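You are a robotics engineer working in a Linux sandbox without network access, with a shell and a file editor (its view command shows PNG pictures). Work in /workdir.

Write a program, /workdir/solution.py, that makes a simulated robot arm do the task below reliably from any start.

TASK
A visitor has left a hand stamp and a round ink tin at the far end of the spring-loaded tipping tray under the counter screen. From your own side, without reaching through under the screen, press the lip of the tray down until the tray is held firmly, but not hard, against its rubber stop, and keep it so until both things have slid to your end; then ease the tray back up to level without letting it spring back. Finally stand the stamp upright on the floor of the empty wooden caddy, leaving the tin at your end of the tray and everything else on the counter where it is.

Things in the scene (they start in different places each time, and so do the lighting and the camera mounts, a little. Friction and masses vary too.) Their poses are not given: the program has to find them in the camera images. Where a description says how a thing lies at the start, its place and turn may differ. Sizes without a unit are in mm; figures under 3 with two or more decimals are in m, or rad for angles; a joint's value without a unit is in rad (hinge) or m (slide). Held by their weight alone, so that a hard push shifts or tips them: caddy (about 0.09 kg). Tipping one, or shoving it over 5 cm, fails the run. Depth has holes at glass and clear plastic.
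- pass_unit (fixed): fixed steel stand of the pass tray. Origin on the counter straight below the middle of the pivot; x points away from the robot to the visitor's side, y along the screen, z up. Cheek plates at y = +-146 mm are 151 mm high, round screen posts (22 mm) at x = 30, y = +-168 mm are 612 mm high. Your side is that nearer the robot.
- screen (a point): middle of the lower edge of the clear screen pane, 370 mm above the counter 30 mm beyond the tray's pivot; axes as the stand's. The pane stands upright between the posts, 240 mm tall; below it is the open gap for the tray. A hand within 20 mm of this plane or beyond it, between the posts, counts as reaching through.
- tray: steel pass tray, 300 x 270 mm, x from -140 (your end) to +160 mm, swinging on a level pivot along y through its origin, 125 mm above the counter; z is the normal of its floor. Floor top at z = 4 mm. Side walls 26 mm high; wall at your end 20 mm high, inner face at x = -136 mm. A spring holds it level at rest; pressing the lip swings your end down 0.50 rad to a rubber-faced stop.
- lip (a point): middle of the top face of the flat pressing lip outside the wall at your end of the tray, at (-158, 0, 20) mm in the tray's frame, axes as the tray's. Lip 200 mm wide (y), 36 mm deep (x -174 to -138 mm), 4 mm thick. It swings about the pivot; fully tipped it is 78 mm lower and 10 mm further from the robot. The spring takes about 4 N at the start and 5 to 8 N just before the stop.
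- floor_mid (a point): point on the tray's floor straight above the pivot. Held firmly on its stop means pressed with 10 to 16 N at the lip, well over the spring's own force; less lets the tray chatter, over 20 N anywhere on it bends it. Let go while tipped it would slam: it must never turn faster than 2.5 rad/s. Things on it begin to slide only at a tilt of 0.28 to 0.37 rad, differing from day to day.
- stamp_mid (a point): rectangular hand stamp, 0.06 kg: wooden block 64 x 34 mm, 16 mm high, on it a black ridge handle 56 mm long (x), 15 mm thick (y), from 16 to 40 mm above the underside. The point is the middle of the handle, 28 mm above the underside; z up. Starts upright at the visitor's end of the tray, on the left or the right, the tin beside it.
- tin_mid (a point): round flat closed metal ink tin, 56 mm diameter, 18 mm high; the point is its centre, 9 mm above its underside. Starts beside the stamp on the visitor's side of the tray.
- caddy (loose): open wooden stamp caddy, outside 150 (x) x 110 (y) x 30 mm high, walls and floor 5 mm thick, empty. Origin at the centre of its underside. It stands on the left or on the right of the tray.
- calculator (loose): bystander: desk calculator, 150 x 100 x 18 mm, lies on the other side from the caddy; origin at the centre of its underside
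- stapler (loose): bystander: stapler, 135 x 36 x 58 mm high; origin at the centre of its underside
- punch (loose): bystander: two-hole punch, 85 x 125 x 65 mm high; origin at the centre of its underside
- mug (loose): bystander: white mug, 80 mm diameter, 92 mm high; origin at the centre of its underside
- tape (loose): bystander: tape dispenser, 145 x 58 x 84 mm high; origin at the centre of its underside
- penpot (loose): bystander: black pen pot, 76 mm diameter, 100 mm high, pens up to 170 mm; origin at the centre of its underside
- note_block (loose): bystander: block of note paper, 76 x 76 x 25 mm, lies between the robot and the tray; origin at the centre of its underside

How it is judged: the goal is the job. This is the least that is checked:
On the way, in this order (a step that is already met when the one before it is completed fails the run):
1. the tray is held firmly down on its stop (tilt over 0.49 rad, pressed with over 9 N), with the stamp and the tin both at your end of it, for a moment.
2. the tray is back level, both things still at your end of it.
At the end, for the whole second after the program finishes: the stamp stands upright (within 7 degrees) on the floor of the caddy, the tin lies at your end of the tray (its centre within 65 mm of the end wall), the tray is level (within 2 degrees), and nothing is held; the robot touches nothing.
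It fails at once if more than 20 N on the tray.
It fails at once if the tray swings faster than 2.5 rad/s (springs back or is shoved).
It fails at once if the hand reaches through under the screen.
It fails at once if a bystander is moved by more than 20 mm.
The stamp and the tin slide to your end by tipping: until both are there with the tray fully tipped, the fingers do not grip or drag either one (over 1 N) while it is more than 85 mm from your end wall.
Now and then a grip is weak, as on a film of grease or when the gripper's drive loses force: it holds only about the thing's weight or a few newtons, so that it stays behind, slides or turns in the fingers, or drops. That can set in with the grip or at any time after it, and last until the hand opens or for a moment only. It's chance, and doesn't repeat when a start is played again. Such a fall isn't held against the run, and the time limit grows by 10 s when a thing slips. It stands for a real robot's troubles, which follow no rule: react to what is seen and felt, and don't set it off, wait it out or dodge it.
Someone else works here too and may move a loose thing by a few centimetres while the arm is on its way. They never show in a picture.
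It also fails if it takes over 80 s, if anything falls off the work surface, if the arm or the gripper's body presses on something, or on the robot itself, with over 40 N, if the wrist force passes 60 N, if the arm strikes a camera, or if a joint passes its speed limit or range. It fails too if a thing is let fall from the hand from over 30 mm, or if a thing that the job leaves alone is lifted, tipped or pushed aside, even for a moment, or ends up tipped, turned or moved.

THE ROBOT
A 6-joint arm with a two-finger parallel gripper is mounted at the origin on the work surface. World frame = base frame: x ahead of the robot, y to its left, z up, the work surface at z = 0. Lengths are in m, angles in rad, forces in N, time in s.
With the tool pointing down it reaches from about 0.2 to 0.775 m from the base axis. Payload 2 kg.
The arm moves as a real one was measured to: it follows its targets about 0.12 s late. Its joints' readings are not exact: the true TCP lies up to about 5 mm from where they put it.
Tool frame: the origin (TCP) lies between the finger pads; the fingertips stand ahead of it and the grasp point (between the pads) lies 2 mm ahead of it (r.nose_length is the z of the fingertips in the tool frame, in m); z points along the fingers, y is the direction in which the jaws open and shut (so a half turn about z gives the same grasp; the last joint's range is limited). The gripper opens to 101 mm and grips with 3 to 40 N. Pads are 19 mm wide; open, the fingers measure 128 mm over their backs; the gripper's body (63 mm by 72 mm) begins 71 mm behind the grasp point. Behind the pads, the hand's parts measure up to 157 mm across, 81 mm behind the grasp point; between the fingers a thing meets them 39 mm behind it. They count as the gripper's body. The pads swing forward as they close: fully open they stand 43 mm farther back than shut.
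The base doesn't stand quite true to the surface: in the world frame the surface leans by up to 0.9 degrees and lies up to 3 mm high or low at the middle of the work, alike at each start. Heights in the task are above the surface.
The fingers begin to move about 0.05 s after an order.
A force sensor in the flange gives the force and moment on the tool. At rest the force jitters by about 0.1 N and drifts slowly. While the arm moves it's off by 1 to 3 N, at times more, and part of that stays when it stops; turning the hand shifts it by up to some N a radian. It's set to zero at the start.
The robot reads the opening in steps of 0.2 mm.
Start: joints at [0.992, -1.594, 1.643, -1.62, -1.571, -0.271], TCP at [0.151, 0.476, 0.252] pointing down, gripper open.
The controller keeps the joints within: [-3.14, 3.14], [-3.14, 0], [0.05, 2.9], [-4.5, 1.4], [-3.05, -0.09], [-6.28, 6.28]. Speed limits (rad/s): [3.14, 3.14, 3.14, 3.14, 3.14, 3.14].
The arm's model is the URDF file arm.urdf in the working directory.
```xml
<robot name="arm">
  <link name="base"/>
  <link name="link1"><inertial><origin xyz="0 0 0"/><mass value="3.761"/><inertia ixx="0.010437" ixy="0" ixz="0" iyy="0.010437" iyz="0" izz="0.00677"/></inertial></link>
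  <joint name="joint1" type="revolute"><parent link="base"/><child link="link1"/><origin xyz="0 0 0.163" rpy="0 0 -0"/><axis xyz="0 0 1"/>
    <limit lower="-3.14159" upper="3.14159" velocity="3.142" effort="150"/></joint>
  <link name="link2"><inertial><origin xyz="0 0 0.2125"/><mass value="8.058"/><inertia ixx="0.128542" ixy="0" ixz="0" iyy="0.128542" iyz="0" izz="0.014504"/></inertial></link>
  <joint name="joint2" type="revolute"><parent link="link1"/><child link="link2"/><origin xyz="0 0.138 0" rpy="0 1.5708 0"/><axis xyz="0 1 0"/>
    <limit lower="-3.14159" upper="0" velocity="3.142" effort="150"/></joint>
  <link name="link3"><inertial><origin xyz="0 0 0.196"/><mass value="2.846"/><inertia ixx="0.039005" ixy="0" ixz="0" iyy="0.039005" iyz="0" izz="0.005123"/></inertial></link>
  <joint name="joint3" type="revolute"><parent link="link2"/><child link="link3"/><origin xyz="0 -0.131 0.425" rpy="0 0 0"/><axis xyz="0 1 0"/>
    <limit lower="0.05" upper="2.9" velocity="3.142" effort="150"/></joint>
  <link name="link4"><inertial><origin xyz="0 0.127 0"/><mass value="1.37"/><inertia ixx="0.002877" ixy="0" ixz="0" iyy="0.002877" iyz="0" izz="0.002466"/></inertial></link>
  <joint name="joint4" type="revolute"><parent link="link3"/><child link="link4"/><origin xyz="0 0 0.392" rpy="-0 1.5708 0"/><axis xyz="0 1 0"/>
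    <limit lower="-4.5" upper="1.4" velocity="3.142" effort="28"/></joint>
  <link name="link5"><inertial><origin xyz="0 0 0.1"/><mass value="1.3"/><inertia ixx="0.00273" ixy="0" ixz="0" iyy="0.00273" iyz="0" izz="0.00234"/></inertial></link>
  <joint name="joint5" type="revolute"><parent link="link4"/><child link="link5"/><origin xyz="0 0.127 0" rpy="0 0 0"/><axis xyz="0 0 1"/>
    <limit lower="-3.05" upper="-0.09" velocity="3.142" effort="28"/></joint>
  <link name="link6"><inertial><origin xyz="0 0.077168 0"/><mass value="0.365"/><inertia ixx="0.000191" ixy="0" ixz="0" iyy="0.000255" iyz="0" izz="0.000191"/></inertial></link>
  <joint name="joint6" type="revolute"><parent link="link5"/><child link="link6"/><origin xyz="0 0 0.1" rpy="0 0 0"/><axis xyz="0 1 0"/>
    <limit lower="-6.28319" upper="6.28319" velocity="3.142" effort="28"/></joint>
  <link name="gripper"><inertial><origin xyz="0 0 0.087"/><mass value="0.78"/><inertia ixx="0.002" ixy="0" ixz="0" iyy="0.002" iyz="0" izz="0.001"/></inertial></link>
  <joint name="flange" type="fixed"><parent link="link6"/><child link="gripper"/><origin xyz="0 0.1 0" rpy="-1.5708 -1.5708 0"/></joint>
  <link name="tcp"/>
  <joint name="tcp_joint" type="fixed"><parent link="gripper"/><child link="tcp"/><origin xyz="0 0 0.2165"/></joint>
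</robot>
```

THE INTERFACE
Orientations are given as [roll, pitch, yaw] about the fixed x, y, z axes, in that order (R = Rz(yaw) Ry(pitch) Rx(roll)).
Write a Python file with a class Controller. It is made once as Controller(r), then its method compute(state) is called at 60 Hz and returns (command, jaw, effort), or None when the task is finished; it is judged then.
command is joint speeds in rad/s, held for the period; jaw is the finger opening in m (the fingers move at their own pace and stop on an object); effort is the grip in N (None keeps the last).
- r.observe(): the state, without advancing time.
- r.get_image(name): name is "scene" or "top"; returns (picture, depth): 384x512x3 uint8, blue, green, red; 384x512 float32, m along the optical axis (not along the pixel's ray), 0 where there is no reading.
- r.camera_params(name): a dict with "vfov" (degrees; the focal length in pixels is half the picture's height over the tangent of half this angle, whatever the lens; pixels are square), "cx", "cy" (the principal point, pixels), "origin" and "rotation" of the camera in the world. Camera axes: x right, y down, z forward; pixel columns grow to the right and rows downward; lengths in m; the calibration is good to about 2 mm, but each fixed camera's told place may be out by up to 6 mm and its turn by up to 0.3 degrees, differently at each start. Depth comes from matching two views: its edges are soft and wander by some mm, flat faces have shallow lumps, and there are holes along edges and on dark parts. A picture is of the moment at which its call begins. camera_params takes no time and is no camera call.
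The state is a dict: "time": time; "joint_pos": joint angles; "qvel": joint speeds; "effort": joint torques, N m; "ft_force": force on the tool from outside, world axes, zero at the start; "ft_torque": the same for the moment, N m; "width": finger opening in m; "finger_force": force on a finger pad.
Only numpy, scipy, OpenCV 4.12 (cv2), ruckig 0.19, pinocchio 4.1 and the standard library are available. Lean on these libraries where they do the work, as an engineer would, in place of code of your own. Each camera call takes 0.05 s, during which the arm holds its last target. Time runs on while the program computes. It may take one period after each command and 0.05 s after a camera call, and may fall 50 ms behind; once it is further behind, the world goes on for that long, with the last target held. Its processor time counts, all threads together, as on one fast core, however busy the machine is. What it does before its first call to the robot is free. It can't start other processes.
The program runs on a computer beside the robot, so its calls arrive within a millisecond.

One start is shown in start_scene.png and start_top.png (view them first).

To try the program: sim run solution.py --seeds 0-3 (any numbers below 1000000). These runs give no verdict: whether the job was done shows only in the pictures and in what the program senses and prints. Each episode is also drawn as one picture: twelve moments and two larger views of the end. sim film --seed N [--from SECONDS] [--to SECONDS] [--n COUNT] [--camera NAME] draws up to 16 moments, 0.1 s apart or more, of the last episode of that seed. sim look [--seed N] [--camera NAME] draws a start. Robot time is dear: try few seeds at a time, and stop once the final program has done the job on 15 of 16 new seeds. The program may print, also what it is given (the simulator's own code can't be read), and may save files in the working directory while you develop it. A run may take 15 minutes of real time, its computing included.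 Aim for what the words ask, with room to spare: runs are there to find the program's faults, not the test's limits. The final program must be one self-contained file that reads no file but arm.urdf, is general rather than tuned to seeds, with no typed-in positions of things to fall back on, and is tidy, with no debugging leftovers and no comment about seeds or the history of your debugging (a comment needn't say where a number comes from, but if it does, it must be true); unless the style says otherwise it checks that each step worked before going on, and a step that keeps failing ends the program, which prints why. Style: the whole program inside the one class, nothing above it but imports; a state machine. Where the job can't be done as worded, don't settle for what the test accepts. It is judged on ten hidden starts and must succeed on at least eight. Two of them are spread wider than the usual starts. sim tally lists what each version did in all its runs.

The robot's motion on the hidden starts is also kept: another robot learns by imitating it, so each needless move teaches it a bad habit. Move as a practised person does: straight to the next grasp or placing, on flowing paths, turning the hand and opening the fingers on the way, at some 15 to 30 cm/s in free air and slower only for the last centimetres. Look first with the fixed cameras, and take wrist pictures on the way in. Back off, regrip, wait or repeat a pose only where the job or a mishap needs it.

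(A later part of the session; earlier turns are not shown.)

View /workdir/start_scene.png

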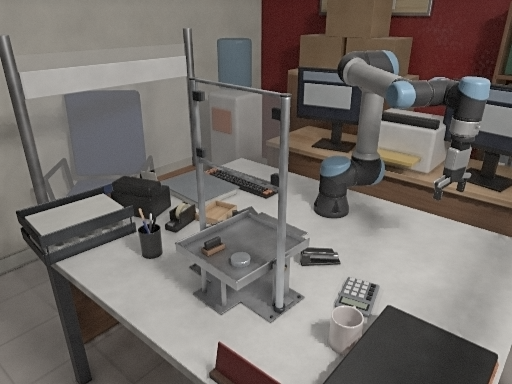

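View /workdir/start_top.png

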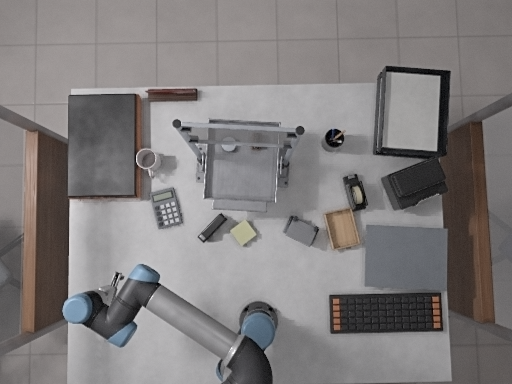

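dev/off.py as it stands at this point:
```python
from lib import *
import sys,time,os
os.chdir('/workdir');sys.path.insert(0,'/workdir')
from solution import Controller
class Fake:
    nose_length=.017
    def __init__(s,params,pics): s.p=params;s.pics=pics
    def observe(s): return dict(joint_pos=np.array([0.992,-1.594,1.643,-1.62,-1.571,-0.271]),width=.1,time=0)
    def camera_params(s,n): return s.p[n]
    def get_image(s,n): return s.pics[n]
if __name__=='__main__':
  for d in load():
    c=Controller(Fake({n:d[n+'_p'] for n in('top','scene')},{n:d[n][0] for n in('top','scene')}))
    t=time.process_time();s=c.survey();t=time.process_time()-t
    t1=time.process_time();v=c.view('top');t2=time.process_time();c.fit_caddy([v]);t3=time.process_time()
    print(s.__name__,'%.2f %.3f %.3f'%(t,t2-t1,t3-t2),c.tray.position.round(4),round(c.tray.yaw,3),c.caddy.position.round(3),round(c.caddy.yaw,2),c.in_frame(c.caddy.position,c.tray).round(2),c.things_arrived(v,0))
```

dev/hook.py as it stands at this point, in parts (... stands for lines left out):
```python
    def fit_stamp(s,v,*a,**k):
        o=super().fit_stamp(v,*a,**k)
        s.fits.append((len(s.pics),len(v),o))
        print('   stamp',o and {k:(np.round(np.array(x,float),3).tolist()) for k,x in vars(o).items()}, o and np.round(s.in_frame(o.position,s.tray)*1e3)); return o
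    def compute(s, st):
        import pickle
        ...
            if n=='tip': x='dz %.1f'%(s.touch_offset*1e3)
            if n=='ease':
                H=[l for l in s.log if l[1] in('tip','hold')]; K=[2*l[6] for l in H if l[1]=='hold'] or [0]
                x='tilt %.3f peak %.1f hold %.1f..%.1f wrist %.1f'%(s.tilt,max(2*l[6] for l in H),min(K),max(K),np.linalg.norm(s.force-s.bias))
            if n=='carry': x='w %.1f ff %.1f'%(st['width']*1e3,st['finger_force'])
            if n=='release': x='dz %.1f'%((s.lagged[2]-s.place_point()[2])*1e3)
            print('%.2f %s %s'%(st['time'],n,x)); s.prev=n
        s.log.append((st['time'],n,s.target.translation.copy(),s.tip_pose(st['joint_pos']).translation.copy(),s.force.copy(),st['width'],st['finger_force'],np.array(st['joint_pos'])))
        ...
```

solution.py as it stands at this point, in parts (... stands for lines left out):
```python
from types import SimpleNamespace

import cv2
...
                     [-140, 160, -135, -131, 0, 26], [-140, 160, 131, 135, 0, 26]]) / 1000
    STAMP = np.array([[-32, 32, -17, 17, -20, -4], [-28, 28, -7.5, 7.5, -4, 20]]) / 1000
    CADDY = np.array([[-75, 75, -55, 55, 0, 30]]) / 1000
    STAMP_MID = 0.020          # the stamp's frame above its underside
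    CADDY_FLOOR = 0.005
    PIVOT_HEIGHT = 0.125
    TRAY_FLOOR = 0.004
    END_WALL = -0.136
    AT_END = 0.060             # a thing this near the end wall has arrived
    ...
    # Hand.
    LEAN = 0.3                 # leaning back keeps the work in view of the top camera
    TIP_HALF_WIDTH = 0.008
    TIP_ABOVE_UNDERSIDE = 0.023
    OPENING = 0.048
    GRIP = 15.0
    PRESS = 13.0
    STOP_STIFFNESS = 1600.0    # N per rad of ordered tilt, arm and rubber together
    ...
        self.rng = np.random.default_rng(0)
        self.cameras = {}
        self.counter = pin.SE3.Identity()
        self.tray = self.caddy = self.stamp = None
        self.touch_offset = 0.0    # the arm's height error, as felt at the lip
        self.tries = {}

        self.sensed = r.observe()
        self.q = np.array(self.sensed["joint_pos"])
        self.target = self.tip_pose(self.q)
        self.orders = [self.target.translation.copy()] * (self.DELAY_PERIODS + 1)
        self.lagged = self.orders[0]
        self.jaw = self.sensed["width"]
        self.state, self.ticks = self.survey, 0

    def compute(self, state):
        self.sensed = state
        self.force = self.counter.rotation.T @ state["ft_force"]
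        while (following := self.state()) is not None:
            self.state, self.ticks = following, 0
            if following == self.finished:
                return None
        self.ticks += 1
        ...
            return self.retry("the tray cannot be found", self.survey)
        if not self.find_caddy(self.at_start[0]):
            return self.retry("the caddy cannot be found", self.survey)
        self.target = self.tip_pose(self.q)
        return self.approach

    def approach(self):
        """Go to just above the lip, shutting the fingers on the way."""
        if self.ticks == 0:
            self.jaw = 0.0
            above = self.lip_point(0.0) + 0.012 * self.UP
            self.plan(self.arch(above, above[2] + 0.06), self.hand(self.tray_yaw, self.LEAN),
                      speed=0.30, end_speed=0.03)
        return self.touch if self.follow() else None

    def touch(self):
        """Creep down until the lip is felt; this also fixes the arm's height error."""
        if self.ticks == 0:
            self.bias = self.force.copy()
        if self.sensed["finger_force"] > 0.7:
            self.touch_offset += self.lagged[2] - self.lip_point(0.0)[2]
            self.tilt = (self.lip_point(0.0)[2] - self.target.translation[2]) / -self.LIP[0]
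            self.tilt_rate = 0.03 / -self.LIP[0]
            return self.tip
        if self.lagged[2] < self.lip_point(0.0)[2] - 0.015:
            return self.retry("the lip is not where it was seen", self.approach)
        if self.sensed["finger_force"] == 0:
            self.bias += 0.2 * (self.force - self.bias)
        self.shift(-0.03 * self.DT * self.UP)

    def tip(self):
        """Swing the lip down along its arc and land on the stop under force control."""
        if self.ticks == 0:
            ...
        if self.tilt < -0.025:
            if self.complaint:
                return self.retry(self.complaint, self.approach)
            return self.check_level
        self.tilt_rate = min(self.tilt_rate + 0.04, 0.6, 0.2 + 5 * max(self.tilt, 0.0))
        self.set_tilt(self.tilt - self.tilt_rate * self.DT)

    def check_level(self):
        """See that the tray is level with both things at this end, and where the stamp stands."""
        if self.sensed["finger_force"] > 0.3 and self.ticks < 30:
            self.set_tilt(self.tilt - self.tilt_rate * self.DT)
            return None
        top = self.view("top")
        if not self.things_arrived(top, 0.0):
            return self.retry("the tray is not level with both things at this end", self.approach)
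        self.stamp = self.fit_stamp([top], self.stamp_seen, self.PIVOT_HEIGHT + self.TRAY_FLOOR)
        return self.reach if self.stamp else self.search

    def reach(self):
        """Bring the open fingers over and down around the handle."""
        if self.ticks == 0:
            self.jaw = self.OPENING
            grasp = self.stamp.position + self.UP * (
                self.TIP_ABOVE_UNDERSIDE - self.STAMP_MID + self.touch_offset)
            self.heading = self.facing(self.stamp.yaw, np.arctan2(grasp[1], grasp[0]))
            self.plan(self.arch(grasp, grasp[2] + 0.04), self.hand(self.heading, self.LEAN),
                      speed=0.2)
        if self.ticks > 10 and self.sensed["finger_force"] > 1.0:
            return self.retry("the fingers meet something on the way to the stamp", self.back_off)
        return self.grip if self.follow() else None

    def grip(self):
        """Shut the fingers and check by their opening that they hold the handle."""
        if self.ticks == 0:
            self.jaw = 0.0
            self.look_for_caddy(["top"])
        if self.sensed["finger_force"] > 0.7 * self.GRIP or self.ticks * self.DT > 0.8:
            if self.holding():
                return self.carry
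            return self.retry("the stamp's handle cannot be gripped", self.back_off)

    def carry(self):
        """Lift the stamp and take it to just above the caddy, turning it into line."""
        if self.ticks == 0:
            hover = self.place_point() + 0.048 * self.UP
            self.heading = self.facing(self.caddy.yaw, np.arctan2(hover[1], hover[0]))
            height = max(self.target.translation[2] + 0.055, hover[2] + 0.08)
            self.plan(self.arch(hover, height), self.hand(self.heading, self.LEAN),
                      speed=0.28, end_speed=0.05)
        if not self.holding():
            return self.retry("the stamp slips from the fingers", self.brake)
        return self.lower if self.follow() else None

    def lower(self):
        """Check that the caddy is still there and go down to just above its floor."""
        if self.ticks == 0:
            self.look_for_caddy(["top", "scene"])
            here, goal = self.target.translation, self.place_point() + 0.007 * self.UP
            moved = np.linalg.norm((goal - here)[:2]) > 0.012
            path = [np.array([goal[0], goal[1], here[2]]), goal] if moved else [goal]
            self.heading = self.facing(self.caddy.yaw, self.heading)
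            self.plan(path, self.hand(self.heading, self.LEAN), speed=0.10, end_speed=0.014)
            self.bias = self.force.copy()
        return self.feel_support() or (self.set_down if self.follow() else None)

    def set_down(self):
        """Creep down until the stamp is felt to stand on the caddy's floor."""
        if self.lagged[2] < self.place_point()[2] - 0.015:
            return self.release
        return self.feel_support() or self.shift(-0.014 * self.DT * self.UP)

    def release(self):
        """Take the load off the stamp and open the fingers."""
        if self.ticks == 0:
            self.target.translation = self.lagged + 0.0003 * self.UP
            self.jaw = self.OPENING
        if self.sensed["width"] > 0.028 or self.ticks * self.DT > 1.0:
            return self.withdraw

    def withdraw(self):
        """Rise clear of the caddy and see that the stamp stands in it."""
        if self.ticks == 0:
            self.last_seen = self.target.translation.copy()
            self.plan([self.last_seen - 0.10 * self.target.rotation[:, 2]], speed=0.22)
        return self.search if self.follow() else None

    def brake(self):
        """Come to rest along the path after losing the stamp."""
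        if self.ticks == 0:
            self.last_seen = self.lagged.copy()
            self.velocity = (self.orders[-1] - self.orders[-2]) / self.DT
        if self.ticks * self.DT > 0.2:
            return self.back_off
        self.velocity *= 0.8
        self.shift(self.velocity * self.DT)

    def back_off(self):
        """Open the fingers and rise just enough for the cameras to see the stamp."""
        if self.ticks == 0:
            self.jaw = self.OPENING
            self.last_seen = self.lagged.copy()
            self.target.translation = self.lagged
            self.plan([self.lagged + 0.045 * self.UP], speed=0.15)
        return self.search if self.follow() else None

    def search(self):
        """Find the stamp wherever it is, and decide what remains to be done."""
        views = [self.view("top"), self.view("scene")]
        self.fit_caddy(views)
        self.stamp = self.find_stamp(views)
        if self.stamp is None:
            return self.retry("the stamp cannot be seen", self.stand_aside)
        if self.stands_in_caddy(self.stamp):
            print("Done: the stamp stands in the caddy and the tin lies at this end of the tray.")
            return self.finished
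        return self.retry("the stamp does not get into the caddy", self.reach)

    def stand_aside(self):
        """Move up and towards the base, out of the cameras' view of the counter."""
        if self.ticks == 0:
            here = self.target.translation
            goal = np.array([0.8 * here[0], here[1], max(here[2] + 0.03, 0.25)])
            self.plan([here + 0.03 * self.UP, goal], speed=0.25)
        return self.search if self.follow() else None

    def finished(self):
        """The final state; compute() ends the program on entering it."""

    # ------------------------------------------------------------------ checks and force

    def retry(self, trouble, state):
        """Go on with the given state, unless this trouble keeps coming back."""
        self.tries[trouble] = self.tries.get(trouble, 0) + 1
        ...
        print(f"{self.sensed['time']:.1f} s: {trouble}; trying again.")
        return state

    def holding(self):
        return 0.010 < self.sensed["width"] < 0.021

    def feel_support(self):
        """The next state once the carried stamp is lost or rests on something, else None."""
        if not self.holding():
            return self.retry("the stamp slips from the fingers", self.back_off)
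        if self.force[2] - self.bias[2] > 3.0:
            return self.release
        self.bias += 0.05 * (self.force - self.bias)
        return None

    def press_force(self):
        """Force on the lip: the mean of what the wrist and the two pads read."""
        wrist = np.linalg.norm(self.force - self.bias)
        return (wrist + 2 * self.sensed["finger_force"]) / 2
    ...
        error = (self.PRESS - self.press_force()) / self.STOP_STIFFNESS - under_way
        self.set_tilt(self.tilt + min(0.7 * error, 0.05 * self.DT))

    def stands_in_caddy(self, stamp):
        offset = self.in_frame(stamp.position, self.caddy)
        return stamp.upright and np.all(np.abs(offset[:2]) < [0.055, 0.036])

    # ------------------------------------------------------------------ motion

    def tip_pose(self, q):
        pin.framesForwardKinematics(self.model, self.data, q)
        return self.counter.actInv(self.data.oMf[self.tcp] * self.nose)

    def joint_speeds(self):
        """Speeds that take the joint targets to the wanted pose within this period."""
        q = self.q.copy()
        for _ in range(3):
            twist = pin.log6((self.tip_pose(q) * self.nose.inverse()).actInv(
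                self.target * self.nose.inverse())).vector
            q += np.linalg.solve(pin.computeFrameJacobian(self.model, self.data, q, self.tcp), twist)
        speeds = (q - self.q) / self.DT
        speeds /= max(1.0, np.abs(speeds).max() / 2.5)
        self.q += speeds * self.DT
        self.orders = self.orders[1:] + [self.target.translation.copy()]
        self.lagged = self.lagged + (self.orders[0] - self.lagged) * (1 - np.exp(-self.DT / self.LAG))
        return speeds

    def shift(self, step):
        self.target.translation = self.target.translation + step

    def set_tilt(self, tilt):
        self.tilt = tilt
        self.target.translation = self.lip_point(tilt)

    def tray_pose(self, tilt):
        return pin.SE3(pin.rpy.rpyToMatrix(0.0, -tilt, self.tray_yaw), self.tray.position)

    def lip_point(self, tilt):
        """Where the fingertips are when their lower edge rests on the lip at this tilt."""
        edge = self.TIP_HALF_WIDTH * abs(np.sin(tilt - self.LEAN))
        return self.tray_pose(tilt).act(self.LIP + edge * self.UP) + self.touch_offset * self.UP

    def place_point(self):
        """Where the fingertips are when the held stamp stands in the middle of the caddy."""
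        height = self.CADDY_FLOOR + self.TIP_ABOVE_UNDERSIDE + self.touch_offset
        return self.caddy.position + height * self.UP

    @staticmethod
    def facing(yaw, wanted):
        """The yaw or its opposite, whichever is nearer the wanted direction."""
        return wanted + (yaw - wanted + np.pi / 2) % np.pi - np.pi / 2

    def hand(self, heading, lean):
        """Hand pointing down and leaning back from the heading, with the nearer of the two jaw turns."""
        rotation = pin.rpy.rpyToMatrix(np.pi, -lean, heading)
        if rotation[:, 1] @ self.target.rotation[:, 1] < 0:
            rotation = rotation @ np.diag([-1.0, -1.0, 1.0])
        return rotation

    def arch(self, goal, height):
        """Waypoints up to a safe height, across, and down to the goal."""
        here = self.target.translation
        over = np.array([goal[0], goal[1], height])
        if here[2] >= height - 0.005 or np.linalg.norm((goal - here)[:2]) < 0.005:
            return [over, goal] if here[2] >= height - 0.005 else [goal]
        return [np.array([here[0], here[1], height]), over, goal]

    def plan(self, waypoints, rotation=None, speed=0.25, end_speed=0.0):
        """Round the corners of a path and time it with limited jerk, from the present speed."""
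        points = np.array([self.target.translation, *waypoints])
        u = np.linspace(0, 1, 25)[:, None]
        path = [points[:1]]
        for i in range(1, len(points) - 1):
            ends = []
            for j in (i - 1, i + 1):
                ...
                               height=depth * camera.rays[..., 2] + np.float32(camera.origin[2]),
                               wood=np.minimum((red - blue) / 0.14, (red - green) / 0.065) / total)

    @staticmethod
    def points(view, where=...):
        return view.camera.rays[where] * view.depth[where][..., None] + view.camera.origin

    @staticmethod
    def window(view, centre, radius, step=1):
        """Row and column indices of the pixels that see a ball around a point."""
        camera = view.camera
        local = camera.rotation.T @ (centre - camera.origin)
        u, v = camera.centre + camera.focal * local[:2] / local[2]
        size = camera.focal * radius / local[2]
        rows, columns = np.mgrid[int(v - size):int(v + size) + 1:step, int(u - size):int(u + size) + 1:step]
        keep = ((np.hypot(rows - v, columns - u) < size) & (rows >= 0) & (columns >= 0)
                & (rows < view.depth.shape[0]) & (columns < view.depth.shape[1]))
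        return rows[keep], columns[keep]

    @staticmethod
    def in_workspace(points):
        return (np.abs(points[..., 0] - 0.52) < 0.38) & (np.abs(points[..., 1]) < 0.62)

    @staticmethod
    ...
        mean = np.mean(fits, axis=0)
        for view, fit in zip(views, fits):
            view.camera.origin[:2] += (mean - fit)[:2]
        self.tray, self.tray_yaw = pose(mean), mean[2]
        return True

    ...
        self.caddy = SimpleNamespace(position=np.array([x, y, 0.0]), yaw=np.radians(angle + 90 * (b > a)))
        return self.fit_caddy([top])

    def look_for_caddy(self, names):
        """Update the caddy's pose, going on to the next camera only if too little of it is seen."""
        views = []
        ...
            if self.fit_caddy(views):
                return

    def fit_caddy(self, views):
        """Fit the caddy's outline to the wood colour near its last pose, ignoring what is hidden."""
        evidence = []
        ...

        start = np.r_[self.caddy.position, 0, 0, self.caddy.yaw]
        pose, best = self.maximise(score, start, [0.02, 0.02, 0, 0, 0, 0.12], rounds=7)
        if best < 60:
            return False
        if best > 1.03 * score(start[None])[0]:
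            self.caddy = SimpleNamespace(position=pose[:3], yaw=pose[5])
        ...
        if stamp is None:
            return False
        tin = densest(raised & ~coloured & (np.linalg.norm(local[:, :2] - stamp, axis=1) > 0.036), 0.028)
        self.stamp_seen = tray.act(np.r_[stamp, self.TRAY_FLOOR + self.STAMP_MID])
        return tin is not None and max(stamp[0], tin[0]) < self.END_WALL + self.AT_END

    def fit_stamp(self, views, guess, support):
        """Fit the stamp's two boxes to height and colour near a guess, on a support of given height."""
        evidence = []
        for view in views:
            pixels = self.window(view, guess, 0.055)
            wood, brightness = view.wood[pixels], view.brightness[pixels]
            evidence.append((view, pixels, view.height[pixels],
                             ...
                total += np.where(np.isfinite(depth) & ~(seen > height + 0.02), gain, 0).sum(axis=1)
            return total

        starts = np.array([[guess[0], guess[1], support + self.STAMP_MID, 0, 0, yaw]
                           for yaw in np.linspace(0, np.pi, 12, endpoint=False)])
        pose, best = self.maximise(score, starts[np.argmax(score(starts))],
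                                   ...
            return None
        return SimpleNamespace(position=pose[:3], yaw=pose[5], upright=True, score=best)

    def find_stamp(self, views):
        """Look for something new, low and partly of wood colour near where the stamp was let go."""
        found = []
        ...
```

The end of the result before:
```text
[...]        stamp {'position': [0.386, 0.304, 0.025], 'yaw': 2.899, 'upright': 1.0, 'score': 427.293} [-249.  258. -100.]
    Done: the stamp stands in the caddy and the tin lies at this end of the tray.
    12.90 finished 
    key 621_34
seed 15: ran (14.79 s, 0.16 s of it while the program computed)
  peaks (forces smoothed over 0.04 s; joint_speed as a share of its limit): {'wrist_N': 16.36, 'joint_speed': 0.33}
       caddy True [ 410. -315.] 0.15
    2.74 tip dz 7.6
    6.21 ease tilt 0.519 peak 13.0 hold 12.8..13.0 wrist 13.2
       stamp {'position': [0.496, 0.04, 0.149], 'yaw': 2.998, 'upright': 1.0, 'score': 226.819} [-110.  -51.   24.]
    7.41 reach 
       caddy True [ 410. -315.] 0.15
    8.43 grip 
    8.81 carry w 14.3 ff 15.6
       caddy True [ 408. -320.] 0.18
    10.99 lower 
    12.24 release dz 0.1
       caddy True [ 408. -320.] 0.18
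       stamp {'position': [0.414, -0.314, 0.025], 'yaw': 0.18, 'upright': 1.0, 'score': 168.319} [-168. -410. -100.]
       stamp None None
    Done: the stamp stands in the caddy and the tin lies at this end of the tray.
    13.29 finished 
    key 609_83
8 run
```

```bash
cd /workdir; cp solution.py dev/v1_solution.py; cat > dev/edit1.py <<'E'
s=open('/workdir/solution.py').read()
def rep(a,b):
    global s
    assert s.count(a)==1,(s.count(a),a); s=s.replace(a,b)
def between(a,b,new):
    global s
    i=s.index(a); j=s.index(b,i) if b else len(s); s=s[:i]+new+s[j:]
rep("from types import","from itertools import product\nfrom types import")
rep('''    STAMP_MID = 0.020          # the stamp's frame above its underside
''','''    STAMP_MID = 0.020          # the stamp's frame above its underside
    # Ways a fallen stamp can lie: height of its frame, roll, pitch.
    FALLEN = ((0.028, 0.0, 0.0), (0.017, 1.57, 0.0), (0.015, 1.95, 0.0), (0.032, 0.0, 1.65))
''')
rep('''    TIP_ABOVE_UNDERSIDE = 0.023
    OPENING = 0.048
''','''    # Grasps: the stamp's axis along the jaws, its size there, the opening to come in with, the
    # pads' place on the stamp's z axis, and how far beyond it the shut fingertips would lie.
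    BY_HANDLE = SimpleNamespace(axis=1, size=0.015, opening=0.048, z=0.012, beyond=0.0095)
    BY_ENDS = SimpleNamespace(axis=0, size=0.064, opening=0.088, z=-0.006, beyond=0.019)
''')
rep('''        self.tray = self.caddy = self.stamp = None
''','''        self.tray = self.caddy = self.stamp = self.grasp = None
        self.steady_force = np.zeros(3)
''')
rep('''        self.force = self.counter.rotation.T @ state["ft_force"]
''','''        self.force = self.counter.rotation.T @ state["ft_force"]
        self.jolt = self.force - self.steady_force
        self.steady_force += 0.1 * self.jolt
''')
between("    def approach(self)","    def tip(self)",'''    def approach(self):
        """Go to just above the lip, shutting the fingers on the way."""
        if self.ticks == 0:
            self.jaw = 0.0
            above = self.lip_point(0.0) + 0.015 * self.UP
            rotation = self.nearer_turn(self.hand(self.tray.yaw, self.LEAN))
            self.plan(self.arch(above, above[2] + 0.055), rotation, speed=0.30, end_speed=0.035)
        return self.touch if self.follow() else None

    def touch(self):
        """Creep down until the lip is felt; this also gives the arm's height error."""
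        if self.ticks == 0 or self.sensed["finger_force"] < 0.1:
            self.force_zero = self.steady_force.copy()
        if self.sensed["finger_force"] > 0.7:
            self.touch_offset += self.lagged[2] - self.lip_point(0.0)[2]
            self.tilt = (self.lip_point(0.0)[2] - self.target.translation[2]) / -self.LIP[0]
            self.tilt_rate = 0.035 / -self.LIP[0]
            return self.tip
        if self.lagged[2] < self.lip_point(0.0)[2] - 0.015:
            return self.retry("the lip is not where it was seen", self.approach)
        self.shift(-0.035 * self.DT * self.UP)

''')
between("    def check_level(self)","    def finished(self)",'''    def check_level(self):
        """See that the tray is level with both things at this end, and where the stamp stands."""
        if self.sensed["finger_force"] > 0.3 and self.ticks < 30:
            self.set_tilt(self.tilt - self.tilt_rate * self.DT)
            return None
        top = self.view("top")
        if not self.things_arrived(top, 0.0):
            return self.retry("the tray is not level with both things at this end", self.approach)
        self.stamp = self.fit_stamp([top], self.last_seen, self.PIVOT_HEIGHT + self.TRAY_FLOOR)
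        return self.reach if self.stamp and self.stamp.upright else self.search

    def reach(self):
        """Bring the opening fingers over and down around the stamp."""
        if self.ticks == 0:
            self.grasp = self.choose_grasp()
            if self.grasp is None:
                return self.retry("the stamp lies where the hand cannot take it", self.stand_aside)
            self.jaw = self.grasp.kind.opening
            goal = self.grasp.pose.translation + self.touch_offset * self.UP
            height = max(goal[2] + 0.04, self.target.translation[2])
            self.plan(self.arch(goal, height), self.grasp.pose.rotation, speed=0.2)
        if self.ticks > 10 and (self.sensed["finger_force"] > 1.0 or np.linalg.norm(self.jolt) > 8):
            return self.retry("the hand meets something on the way to the stamp", self.back_off)
        return self.grip if self.follow() else None

    def grip(self):
        """Shut the fingers and check by their opening that they hold the stamp."""
        if self.ticks == 0:
            self.jaw = 0.0
            self.fit_caddy([self.view("top")])
        if self.sensed["finger_force"] > 0.7 * self.GRIP or self.ticks * self.DT > 0.8:
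            if self.holding():
                return self.carry
            return self.retry("the stamp cannot be gripped", self.back_off)

    def carry(self):
        """Lift the stamp and take it to just above the caddy, turning it into line."""
        if self.ticks == 0:
            self.place_turn = self.choose_place_turn()
            place = self.place_pose(self.place_turn)
            hover = place.translation + 0.048 * self.UP
            height = max(self.target.translation[2] + 0.055, hover[2] + 0.06)
            self.plan(self.arch(hover, height), place.rotation, speed=0.28, end_speed=0.05)
        if not self.holding():
            return self.retry("the stamp slips from the fingers", self.brake)
        return self.lower if self.follow() else None

    def lower(self):
        """See where the caddy is now and go down to just above its floor."""
        if self.ticks == 0:
            views = [self.view("top")]
            if not (self.fit_caddy(views) or self.fit_caddy(views + [self.view("scene")])):
                return self.retry("the caddy cannot be seen under the hand", self.rise)
            self.place = self.place_pose(self.place_turn)
            here, goal = self.target.translation, self.place.translation + 0.005 * self.UP
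            moved = np.linalg.norm((goal - here)[:2]) > 0.012
            path = [np.array([goal[0], goal[1], here[2] - 0.005]), goal] if moved else [goal]
            self.plan(path, self.place.rotation, speed=0.10, end_speed=0.014)
        return self.feel_support(5.0) or (self.set_down if self.follow() else None)

    def set_down(self):
        """Creep down until the stamp is felt to stand on the caddy's floor."""
        if self.lagged[2] < self.place.translation[2] - 0.015:
            return self.retry("the caddy's floor cannot be felt", self.rise)
        return self.feel_support(2.5) or self.shift(-0.014 * self.DT * self.UP)

    def rise(self):
        """Lift the stamp above the caddy's rim for another try."""
        if self.ticks == 0:
            self.target.translation = self.lagged
            self.plan([self.lagged + 0.035 * self.UP], speed=0.12)
        return self.lower if self.follow() else None

    def release(self):
        """Take the load off the stamp and open the fingers."""
        if self.ticks == 0:
            self.target.translation = self.lagged + 0.0003 * self.UP
            self.jaw = self.grasp.kind.opening
        if self.sensed["width"] > self.grasp.kind.size + 0.012:
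            return self.back_off
        if self.ticks * self.DT > 1.5:
            return self.retry("the fingers do not open", self.release)

    def brake(self):
        """Come to rest after losing the stamp, opening the fingers while it settles."""
        if self.ticks == 0:
            self.last_seen = self.lagged.copy()
            self.velocity = (self.orders[-1] - self.orders[-2]) / self.DT
            self.jaw = self.grasp.kind.opening
        if self.ticks * self.DT > 0.4:
            clear = self.lagged[2] - self.support_height(self.lagged) > 0.07
            return self.search if clear else self.back_off
        self.velocity *= 0.8
        self.shift(self.velocity * self.DT)

    def back_off(self):
        """Draw the open fingers up and back, clear of the stamp."""
        if self.ticks == 0:
            self.jaw = self.grasp.kind.opening
            self.last_seen = self.target.translation = self.lagged.copy()
            self.plan([self.lagged + 0.04 * (self.UP - self.target.rotation[:, 2])], speed=0.22)
        return self.search if self.follow() else None

    def search(self):
        """Find the stamp wherever it is, and decide what remains to be done."""
        views = [self.view("top"), self.view("scene")]
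        self.fit_caddy(views)
        self.stamp = self.find_stamp(views)
        if self.stamp is None:
            return self.retry("the stamp cannot be seen", self.stand_aside)
        if self.stands_in_caddy(self.stamp):
            print("Done: the stamp stands in the caddy.")
            return self.finished
        return self.retry("the stamp does not stand in the caddy", self.reach)

    def stand_aside(self):
        """Move up and towards the base, out of the cameras' view of the counter."""
        if self.ticks == 0:
            here = self.target.translation
            goal = np.array([max(here[0] - 0.08, 0.30), here[1], max(here[2] + 0.02, 0.22)])
            self.plan([np.array([here[0], here[1], goal[2]]), goal], speed=0.25)
        return self.search if self.follow() else None

''')
between("    def holding(self)","    def press_force",'''    def holding(self):
        return -0.010 < self.sensed["width"] - self.grasp.kind.size < 0.008

    def feel_support(self, force):
        """The next state once the carried stamp is lost or rests on something, else None."""
        if not self.holding():
            return self.retry("the stamp slips from the fingers", self.brake)
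        if self.jolt[2] < force:
            return None
        if self.lagged[2] > self.place.translation[2] + 0.018:
            return self.retry("the stamp meets something above the caddy's floor", self.rise)
        return self.release

''')
rep("self.force - self.bias)\n        return (wrist","self.force - self.force_zero)\n        return (wrist")
between("    def stands_in_caddy","    # ------------------------------------------------------------------ motion",'''    def stands_in_caddy(self, stamp):
        footprint = self.in_frame(stamp.position + self.stamp_corners(stamp.rotation), self.caddy)
        return stamp.upright and bool(np.all(np.abs(footprint[:, :2]) < self.CADDY[0, 1:4:2]))

    # ------------------------------------------------------------------ grasping and placing

    def choose_grasp(self):
        """The plainest grasp that has room and lets the stamp be set down near enough upright."""
        stamp, options = self.stamp, []
        for kind, side, lean in product((self.BY_HANDLE, self.BY_ENDS), (-1, 1), (0.0, self.LEAN, 0.55, 0.8)):
            across = stamp.rotation[:, kind.axis]
            heading = np.arctan2(across[1], across[0]) + side * np.pi / 2
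            forward = np.array([np.cos(heading), np.sin(heading), 0.0])
            upright_lean = lean - np.arctan2(-stamp.rotation[:, 2] @ forward, stamp.rotation[2, 2])
            place_lean = np.clip(upright_lean, -0.7, 0.7)
            askew = abs(upright_lean - place_lean)
            if abs(across[2]) > 0.65 or askew > 0.6:
                continue
            rotation = self.nearer_turn(self.hand(heading, lean))
            pads = stamp.position + kind.z * stamp.rotation[:, 2]
            pose = pin.SE3(rotation, pads + kind.beyond * rotation[:, 2])
            cost = (self.awkwardness(pose, kind) + abs(lean - self.LEAN) + 3 * askew
                    + 2 * abs(across[2]) + (kind is self.BY_ENDS))
            righting = self.hand(0.0, place_lean) @ self.hand(heading, lean).T
            options.append(SimpleNamespace(kind=kind, pose=pose, righting=righting, cost=cost))
        return min((option for option in options if option.cost < 12),
                   key=lambda option: option.cost, default=None)

    def place_pose(self, turn):
        """Pose of the fingertips when the held stamp rests in the middle of the caddy."""
        rotation = pin.rpy.rpyToMatrix(0.0, 0.0, self.caddy.yaw + turn) @ self.grasp.righting
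        lowest = self.stamp_corners(rotation @ self.stamp.rotation)[:, 2].min()
        centre = self.caddy.position + (self.CADDY_FLOOR - lowest + self.touch_offset) * self.UP
        return pin.SE3(rotation @ self.grasp.pose.rotation,
                       centre + rotation @ (self.grasp.pose.translation - self.stamp.position))

    def choose_place_turn(self):
        """The hand's heading relative to the caddy: lengthwise for the stamp if there is room."""
        def cost(quarters):
            crosswise = (quarters + self.grasp.kind.axis + 1) % 2
            return self.awkwardness(self.place_pose(quarters * np.pi / 2), self.grasp.kind) + crosswise
        return min(range(4), key=cost) * np.pi / 2

    def awkwardness(self, pose, kind):
        """Cost of a hand pose: the turn to get there, a stretched arm, and lack of room."""
        half = kind.opening / 2
        balls = np.array([[0, side * y, z, radius] for side in (-1, 1) for y, z, radius in (
            (half + 0.006, -0.030, 0.009), (half + 0.008, -0.055, 0.012), (half + 0.012, -0.085, 0.018))]
            + [[0, 0, z, 0.045] for z in (-0.13, -0.18, -0.23, -0.28, -0.33)])
        centres = balls[:, :3] @ pose.rotation.T + pose.translation
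        offsets = centres[:, None] - self.obstacles()
        offsets[..., 2] = np.maximum(offsets[..., 2], 0)
        overlap = np.maximum(balls[:, 3] + 0.005 - np.linalg.norm(offsets, axis=2).min(axis=1), 0)
        turn = np.linalg.norm(pin.log3(self.target.rotation.T @ pose.rotation))
        stretch = max(np.linalg.norm(centres[-1, :2]) - 0.70, 0.0)
        cramped = max(0.25 - np.linalg.norm(centres[-1, :2]), 0.0)
        outward = np.linalg.norm(centres[-1, :2]) - np.linalg.norm(pose.translation[:2])
        return 300 * overlap.max() + 100 * (stretch + cramped) + 0.3 * turn + 2 * outward

    def obstacles(self):
        """Tops of the things on the counter as first seen, and the caddy's rim where it is now."""
        along = np.linspace(-1, 1, 15)
        rim = np.array([p for a, b in product(along, (-1, 1)) for p in ([a, b, 1], [b, a, 1])])
        rim = rim * self.CADDY[0, 1::2] @ pin.rpy.rpyToMatrix(0.0, 0.0, self.caddy.yaw).T
        return np.vstack([self.clutter, rim + self.caddy.position])

    def stamp_corners(self, rotation):
        return np.array([p for box in self.STAMP for p in product(*box.reshape(3, 2))]) @ rotation.T

''')
rep("-tilt, self.tray_yaw)","-tilt, self.tray.yaw)")
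rep("self.tray, self.tray_yaw = pose(mean), mean[2]","self.tray = pose(mean)")
between("    def place_point","    def plan(self",'''    @staticmethod
    def hand(heading, lean):
        """Rotation of a hand that points down and leans back from the heading, jaws across it."""
        return pin.rpy.rpyToMatrix(np.pi, -lean, heading)

    def nearer_turn(self, rotation):
        """The rotation or its half turn about the fingers, whichever is nearer the present one."""
        if np.trace((self.target.rotation.T @ rotation)[:2, :2]) < 0:
            return rotation @ np.diag([-1.0, -1.0, 1.0])
        return rotation

    def arch(self, goal, height):
        """Waypoints up to a safe height, across, and down to the goal."""
        here = self.target.translation
        over = np.array([goal[0], goal[1], height])
        if here[2] >= height - 0.005:
            return [over, goal]
        return [np.array([here[0], here[1], height]), over, goal]

''')
rep('''        self.target = self.tip_pose(self.q)
        return self.approach''','''        self.map_clutter(self.at_start[0])
        self.target = self.tip_pose(self.q)
        return self.approach''')
between("    def look_for_caddy","    def fit_caddy",'''    def map_clutter(self, top):
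        """Keep the top points of what stands on the counter, and of the space kept for the screen."""
        points = self.points(top)[::2, ::2]
        heights = cv2.medianBlur(np.nan_to_num(top.height), 3)[::2, ::2]
        keep = self.in_workspace(points) & (heights > 0.015) & (heights < 0.2) & (top.wood[::2, ::2] < 0.5)
        keep &= np.abs(points[..., 2] - heights) < 0.012
        screen = [self.tray_pose(0.0).act(np.array([0.0, y, 0.5])) for y in np.linspace(-0.18, 0.18, 19)]
        self.clutter = np.vstack([points[keep], screen])

''')
rep("rounds=7)\n        if best < 60","rounds=10, count=72)\n        if best < 60")
rep("self.stamp_seen =","self.last_seen =")
rep('''        """Fit the stamp's two boxes to height and colour near a guess, on a support of given height."""''',
'''        """Fit the stamp's two boxes to height and colour near a guess, on a support of given height.

        It counts as upright unless a fallen or leaning pose fits clearly better.
        """''')
between("        starts = np.array([[guess[0]","    def find_stamp",'''        def settle(height, roll, pitch, spread, rounds):
            starts = np.array([[guess[0], guess[1], support + height, roll, pitch, yaw]
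                               for yaw in np.linspace(0, 2 * np.pi, 24, endpoint=False)])
            return self.maximise(score, starts[np.argmax(score(starts))], spread, rounds)

        pose, best = settle(self.STAMP_MID, 0.0, 0.0, [0.006, 0.006, 0, 0, 0, 0.2], 7)
        fallen = max((settle(*rest, [0.007, 0.007, 0.004, 0.25, 0.25, 0.25], 10 if len(views) > 1 else 4)
                      for rest in self.FALLEN), key=lambda fit: fit[1])
        rotation = pin.rpy.rpyToMatrix(*fallen[0][3:])
        upright = rotation[2, 2] > np.cos(0.25) or fallen[1] < 1.1 * best + 15
        if not upright:
            pose, best = self.maximise(score, fallen[0], [0.003, 0.003, 0.002, 0.1, 0.1, 0.1], 8)
        if best < 60:
            return None
        return SimpleNamespace(position=pose[:3], rotation=pin.rpy.rpyToMatrix(*pose[3:]),
                               upright=upright, score=best)

''')
open('/workdir/solution.py','w').write(s)
h=open('/workdir/dev/hook.py').read()
h=h.replace("s.force-s.bias","s.force-s.force_zero").replace("s.place_point()[2]","s.place.translation[2]")
i=h.index("        print('   stamp'");j=h.index("    def compute")
h=h[:i]+"        print('   stamp',o and (o.position.round(3),pin.rpy.matrixToRpy(o.rotation).round(2),o.upright,round(o.score)),'sup %.3f'%a[1]); return o\n"+h[j:]
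h=h.replace("            if n=='carry'","            if n=='reach': x='%d %.1f %s'%(s.grasp.kind.axis,s.grasp.cost,s.grasp.pose.rotation[:,2].round(2))\n            if n=='carry'")
h=h.replace("st['finger_force'])\n            if n=='release'","st['finger_force'])+str(s.place_pose(s.place_turn).rotation[:,2].round(2))\n            if n=='release'")
open('/workdir/dev/hook.py','w').write(h)
E
python dev/edit1.py; cd dev; cat > t4.py <<'E'
from off import *
import pinocchio as pin
for f in sorted(glob.glob('data/r_*.pkl')):
    e=pickle.load(open(f,'rb'));P=e['pics']
    c=Controller(Fake(e['params'],{p[2]:p[3] for p in P[:2]}));c.survey()
    log=[];om=c.maximise
    def m(*a,**k):
        o=om(*a,**k);log.append('%d'%o[1]+('(%.2f)'%np.arccos(np.cos(o[0][3])*np.cos(o[0][4])) if len(log) else ''));return o
    c.maximise=m
    p=[p for p in P if p[1]=='check_level'][0];v=c.view('top',p[3]);t=time.process_time();ok=c.things_arrived(v,0);t1=time.process_time()
    c.stamp=o=c.fit_stamp([v],c.last_seen,.129);t2=time.process_time()
    c.target=pin.SE3(c.nearer_turn(c.hand(c.tray.yaw,.3)),c.lip_point(0));c.grasp=g=c.choose_grasp();t3=time.process_time();tn=c.choose_place_turn();t4=time.process_time()
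    print(f[7:-4],ok,o.upright,log,'t %.3f %.3f %.3f %.3f'%(t1-t,t2-t1,t3-t2,t4-t3),len(c.clutter),g.kind.axis,'%.2f'%g.cost,g.pose.rotation[:,2].round(2),c.place_pose(tn).rotation[:,2].round(2),g.pose.translation[2].round(4))
    if len(P)>8:
        V=[c.view(p[2],p[3]) for p in P[-2:]];c.fit_caddy(V);log.clear();c.last_seen=c.caddy.position;t=time.process_time();o=c.find_stamp(V)
        print('     end',o.upright,c.stands_in_caddy(o),log,'%.2f'%(time.process_time()-t))
E
OMP_NUM_THREADS=1 OPENBLAS_NUM_THREADS=1 python t4.py
```

```text
574_158 True True ['290', '284(0.04)', '317(2.03)', '327(2.13)', '201(0.95)'] t 0.003 0.021 0.019 0.004 4500 1 -0.17 [ 0.29  0.04 -0.96] [ 0.29  0.03 -0.96] 0.1519
     end True True ['399', '432(0.12)', '409(0.37)', '271(2.06)', '324(0.72)', '383(0.00)', '418(0.22)', '255(1.99)', '258(2.03)', '280(1.05)'] 0.17
580_58 True True ['340', '326(0.04)', '331(1.99)', '338(2.17)', '138(1.35)'] t 0.003 0.022 0.022 0.005 4704 1 -0.12 [ 0.29  0.06 -0.96] [ 0.28 -0.08 -0.96] 0.1519
     end True True ['519', '600(0.05)', '351(2.14)', '355(2.13)', '489(0.42)', '513(0.00)', '598(0.05)', '541(0.19)', '339(2.03)', '135(1.44)'] 0.20
591_-45 True True ['374', '368(0.07)', '391(2.07)', '397(2.20)', '203(2.18)'] t 0.003 0.024 0.021 0.005 4747 1 -0.19 [ 0.29 -0.04 -0.96] [ 0.3   0.   -0.96] 0.1519
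597_-102 True True ['250', '250(0.12)', '221(1.99)', '234(2.00)', '113(1.14)'] t 0.003 0.023 0.025 0.006 4781 1 -0.17 [ 0.3  -0.01 -0.96] [ 0.3   0.01 -0.96] 0.1519
     end True True ['478', '512(0.07)', '260(2.12)', '260(2.12)', '330(0.57)', '472(0.00)', '505(0.07)', '227(2.01)', '238(1.99)', '333(0.61)'] 0.24
606_25 True True ['339', '330(0.05)', '342(2.04)', '353(2.14)', '178(0.92)'] t 0.003 0.023 0.022 0.005 4716 1 -0.16 [ 0.3   0.   -0.96] [ 0.3  -0.01 -0.96] 0.1519
609_-93 True True ['314', '316(0.02)', '330(2.10)', '337(2.17)', '126(1.85)'] t 0.003 0.030 0.024 0.005 4488 1 -0.17 [ 0.29 -0.06 -0.96] [ 0.29  0.03 -0.96] 0.1519
     end True True ['623', '618(0.05)', '459(2.09)', '456(2.09)', '527(0.38)', '607(0.00)', '605(0.03)', '444(2.03)', '448(2.08)', '321(2.85)'] 0.21
609_28 True True ['314', '297(0.07)', '308(2.05)', '327(2.20)', '189(0.88)'] t 0.002 0.023 0.021 0.005 4576 1 -0.18 [ 0.3  -0.   -0.96] [ 0.29  0.03 -0.96] 0.1519
     end True True ['326', '345(0.11)', '348(0.24)', '297(1.92)', '238(1.18)', '198(0.00)', '293(0.93)', '302(2.16)', '281(1.96)', '300(0.96)', '308(2.16)'] 0.20
609_83 True True ['228', '235(0.12)', '203(1.94)', '198(2.07)', '115(1.11)'] t 0.003 0.022 0.020 0.006 4720 1 -0.17 [ 0.29 -0.04 -0.96] [ 0.29  0.04 -0.96] 0.1519
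     end True True ['173', '189(0.03)', '188(0.20)', '104(2.08)', '102(0.72)', '-109(0.00)', '90(0.80)', '72(1.30)', '60(1.54)', '31(1.98)', '94(0.86)'] 0.20
613_121 True True ['343', '333(0.16)', '318(2.00)', '327(2.13)', '209(0.94)'] t 0.003 0.027 0.021 0.005 4632 1 -0.16 [ 0.29 -0.02 -0.96] [ 0.3   0.01 -0.96] 0.1519
     end True True ['382', '443(0.08)', '279(1.94)', '282(1.92)', '359(0.40)', '366(0.00)', '430(0.09)', '257(1.82)', '251(1.88)', '314(0.74)'] 0.20
616_-10 True True ['352', '349(0.05)', '384(2.08)', '390(2.18)', '195(2.13)'] t 0.003 0.024 0.021 0.005 4701 1 -0.12 [ 0.28 -0.08 -0.96] [ 0.3   0.   -0.96] 0.1519
     end True True ['516', '544(0.07)', '359(2.04)', '368(2.04)', '482(0.31)', '510(0.00)', '541(0.04)', '342(2.01)', '320(2.08)', '361(0.73)'] 0.24
617_81 True True ['362', '342(0.11)', '365(2.11)', '374(2.28)', '213(2.19)'] t 0.003 0.029 0.020 0.005 4593 1 -0.18 [ 0.29  0.05 -0.96] [ 0.29 -0.05 -0.96] 0.1519
621_34 True True ['350', '340(0.07)', '345(2.07)', '361(2.18)', '199(1.01)'] t 0.004 0.033 0.026 0.007 4634 1 -0.19 [ 0.3  -0.01 -0.96] [ 0.28 -0.08 -0.96] 0.1519
     end True True ['531', '610(0.08)', '590(0.21)', '364(2.17)', '539(0.29)', '513(0.00)', '593(0.08)', '398(2.11)', '400(2.13)', '129(1.54)'] 0.22
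622_-33 True True ['311', '305(0.04)', '334(2.08)', '320(2.27)', '166(2.14)'] t 0.003 0.024 0.022 0.005 4637 1 -0.17 [ 0.29  0.05 -0.96] [ 0.29 -0.05 -0.96] 0.1519
     end True True ['582', '608(0.06)', '600(0.06)', '384(2.05)', '592(0.05)', '562(0.00)', '586(0.07)', '570(0.02)', '350(2.08)', '371(0.84)'] 0.22
623_84 True True ['328', '320(0.02)', '323(2.08)', '321(2.14)', '183(1.01)'] t 0.003 0.030 0.027 0.005 4629 1 -0.17 [ 0.3   0.   -0.96] [ 0.29  0.02 -0.96] 0.1519
     end True True ['671', '689(0.05)', '435(2.09)', '440(2.14)', '603(0.30)', '664(0.00)', '685(0.02)', '402(2.11)', '413(2.15)', '546(0.37)'] 0.21
627_-34 True True ['322', '306(0.03)', '341(2.01)', '359(2.22)', '171(2.08)'] t 0.003 0.025 0.021 0.005 4504 1 -0.18 [ 0.29  0.03 -0.96] [ 0.28  0.08 -0.96] 0.1519
     end True True ['161', '167(0.12)', '125(1.93)', '127(1.96)', '106(0.97)', '0(0.00)', '0(0.28)', '0(1.39)', '0(1.81)', '0(1.66)'] 0.17
634_63 True True ['302', '299(0.11)', '322(1.98)', '314(2.21)', '162(2.09)'] t 0.002 0.024 0.021 0.005 4617 1 -0.14 [ 0.29  0.07 -0.96] [ 0.29 -0.07 -0.96] 0.1519
```

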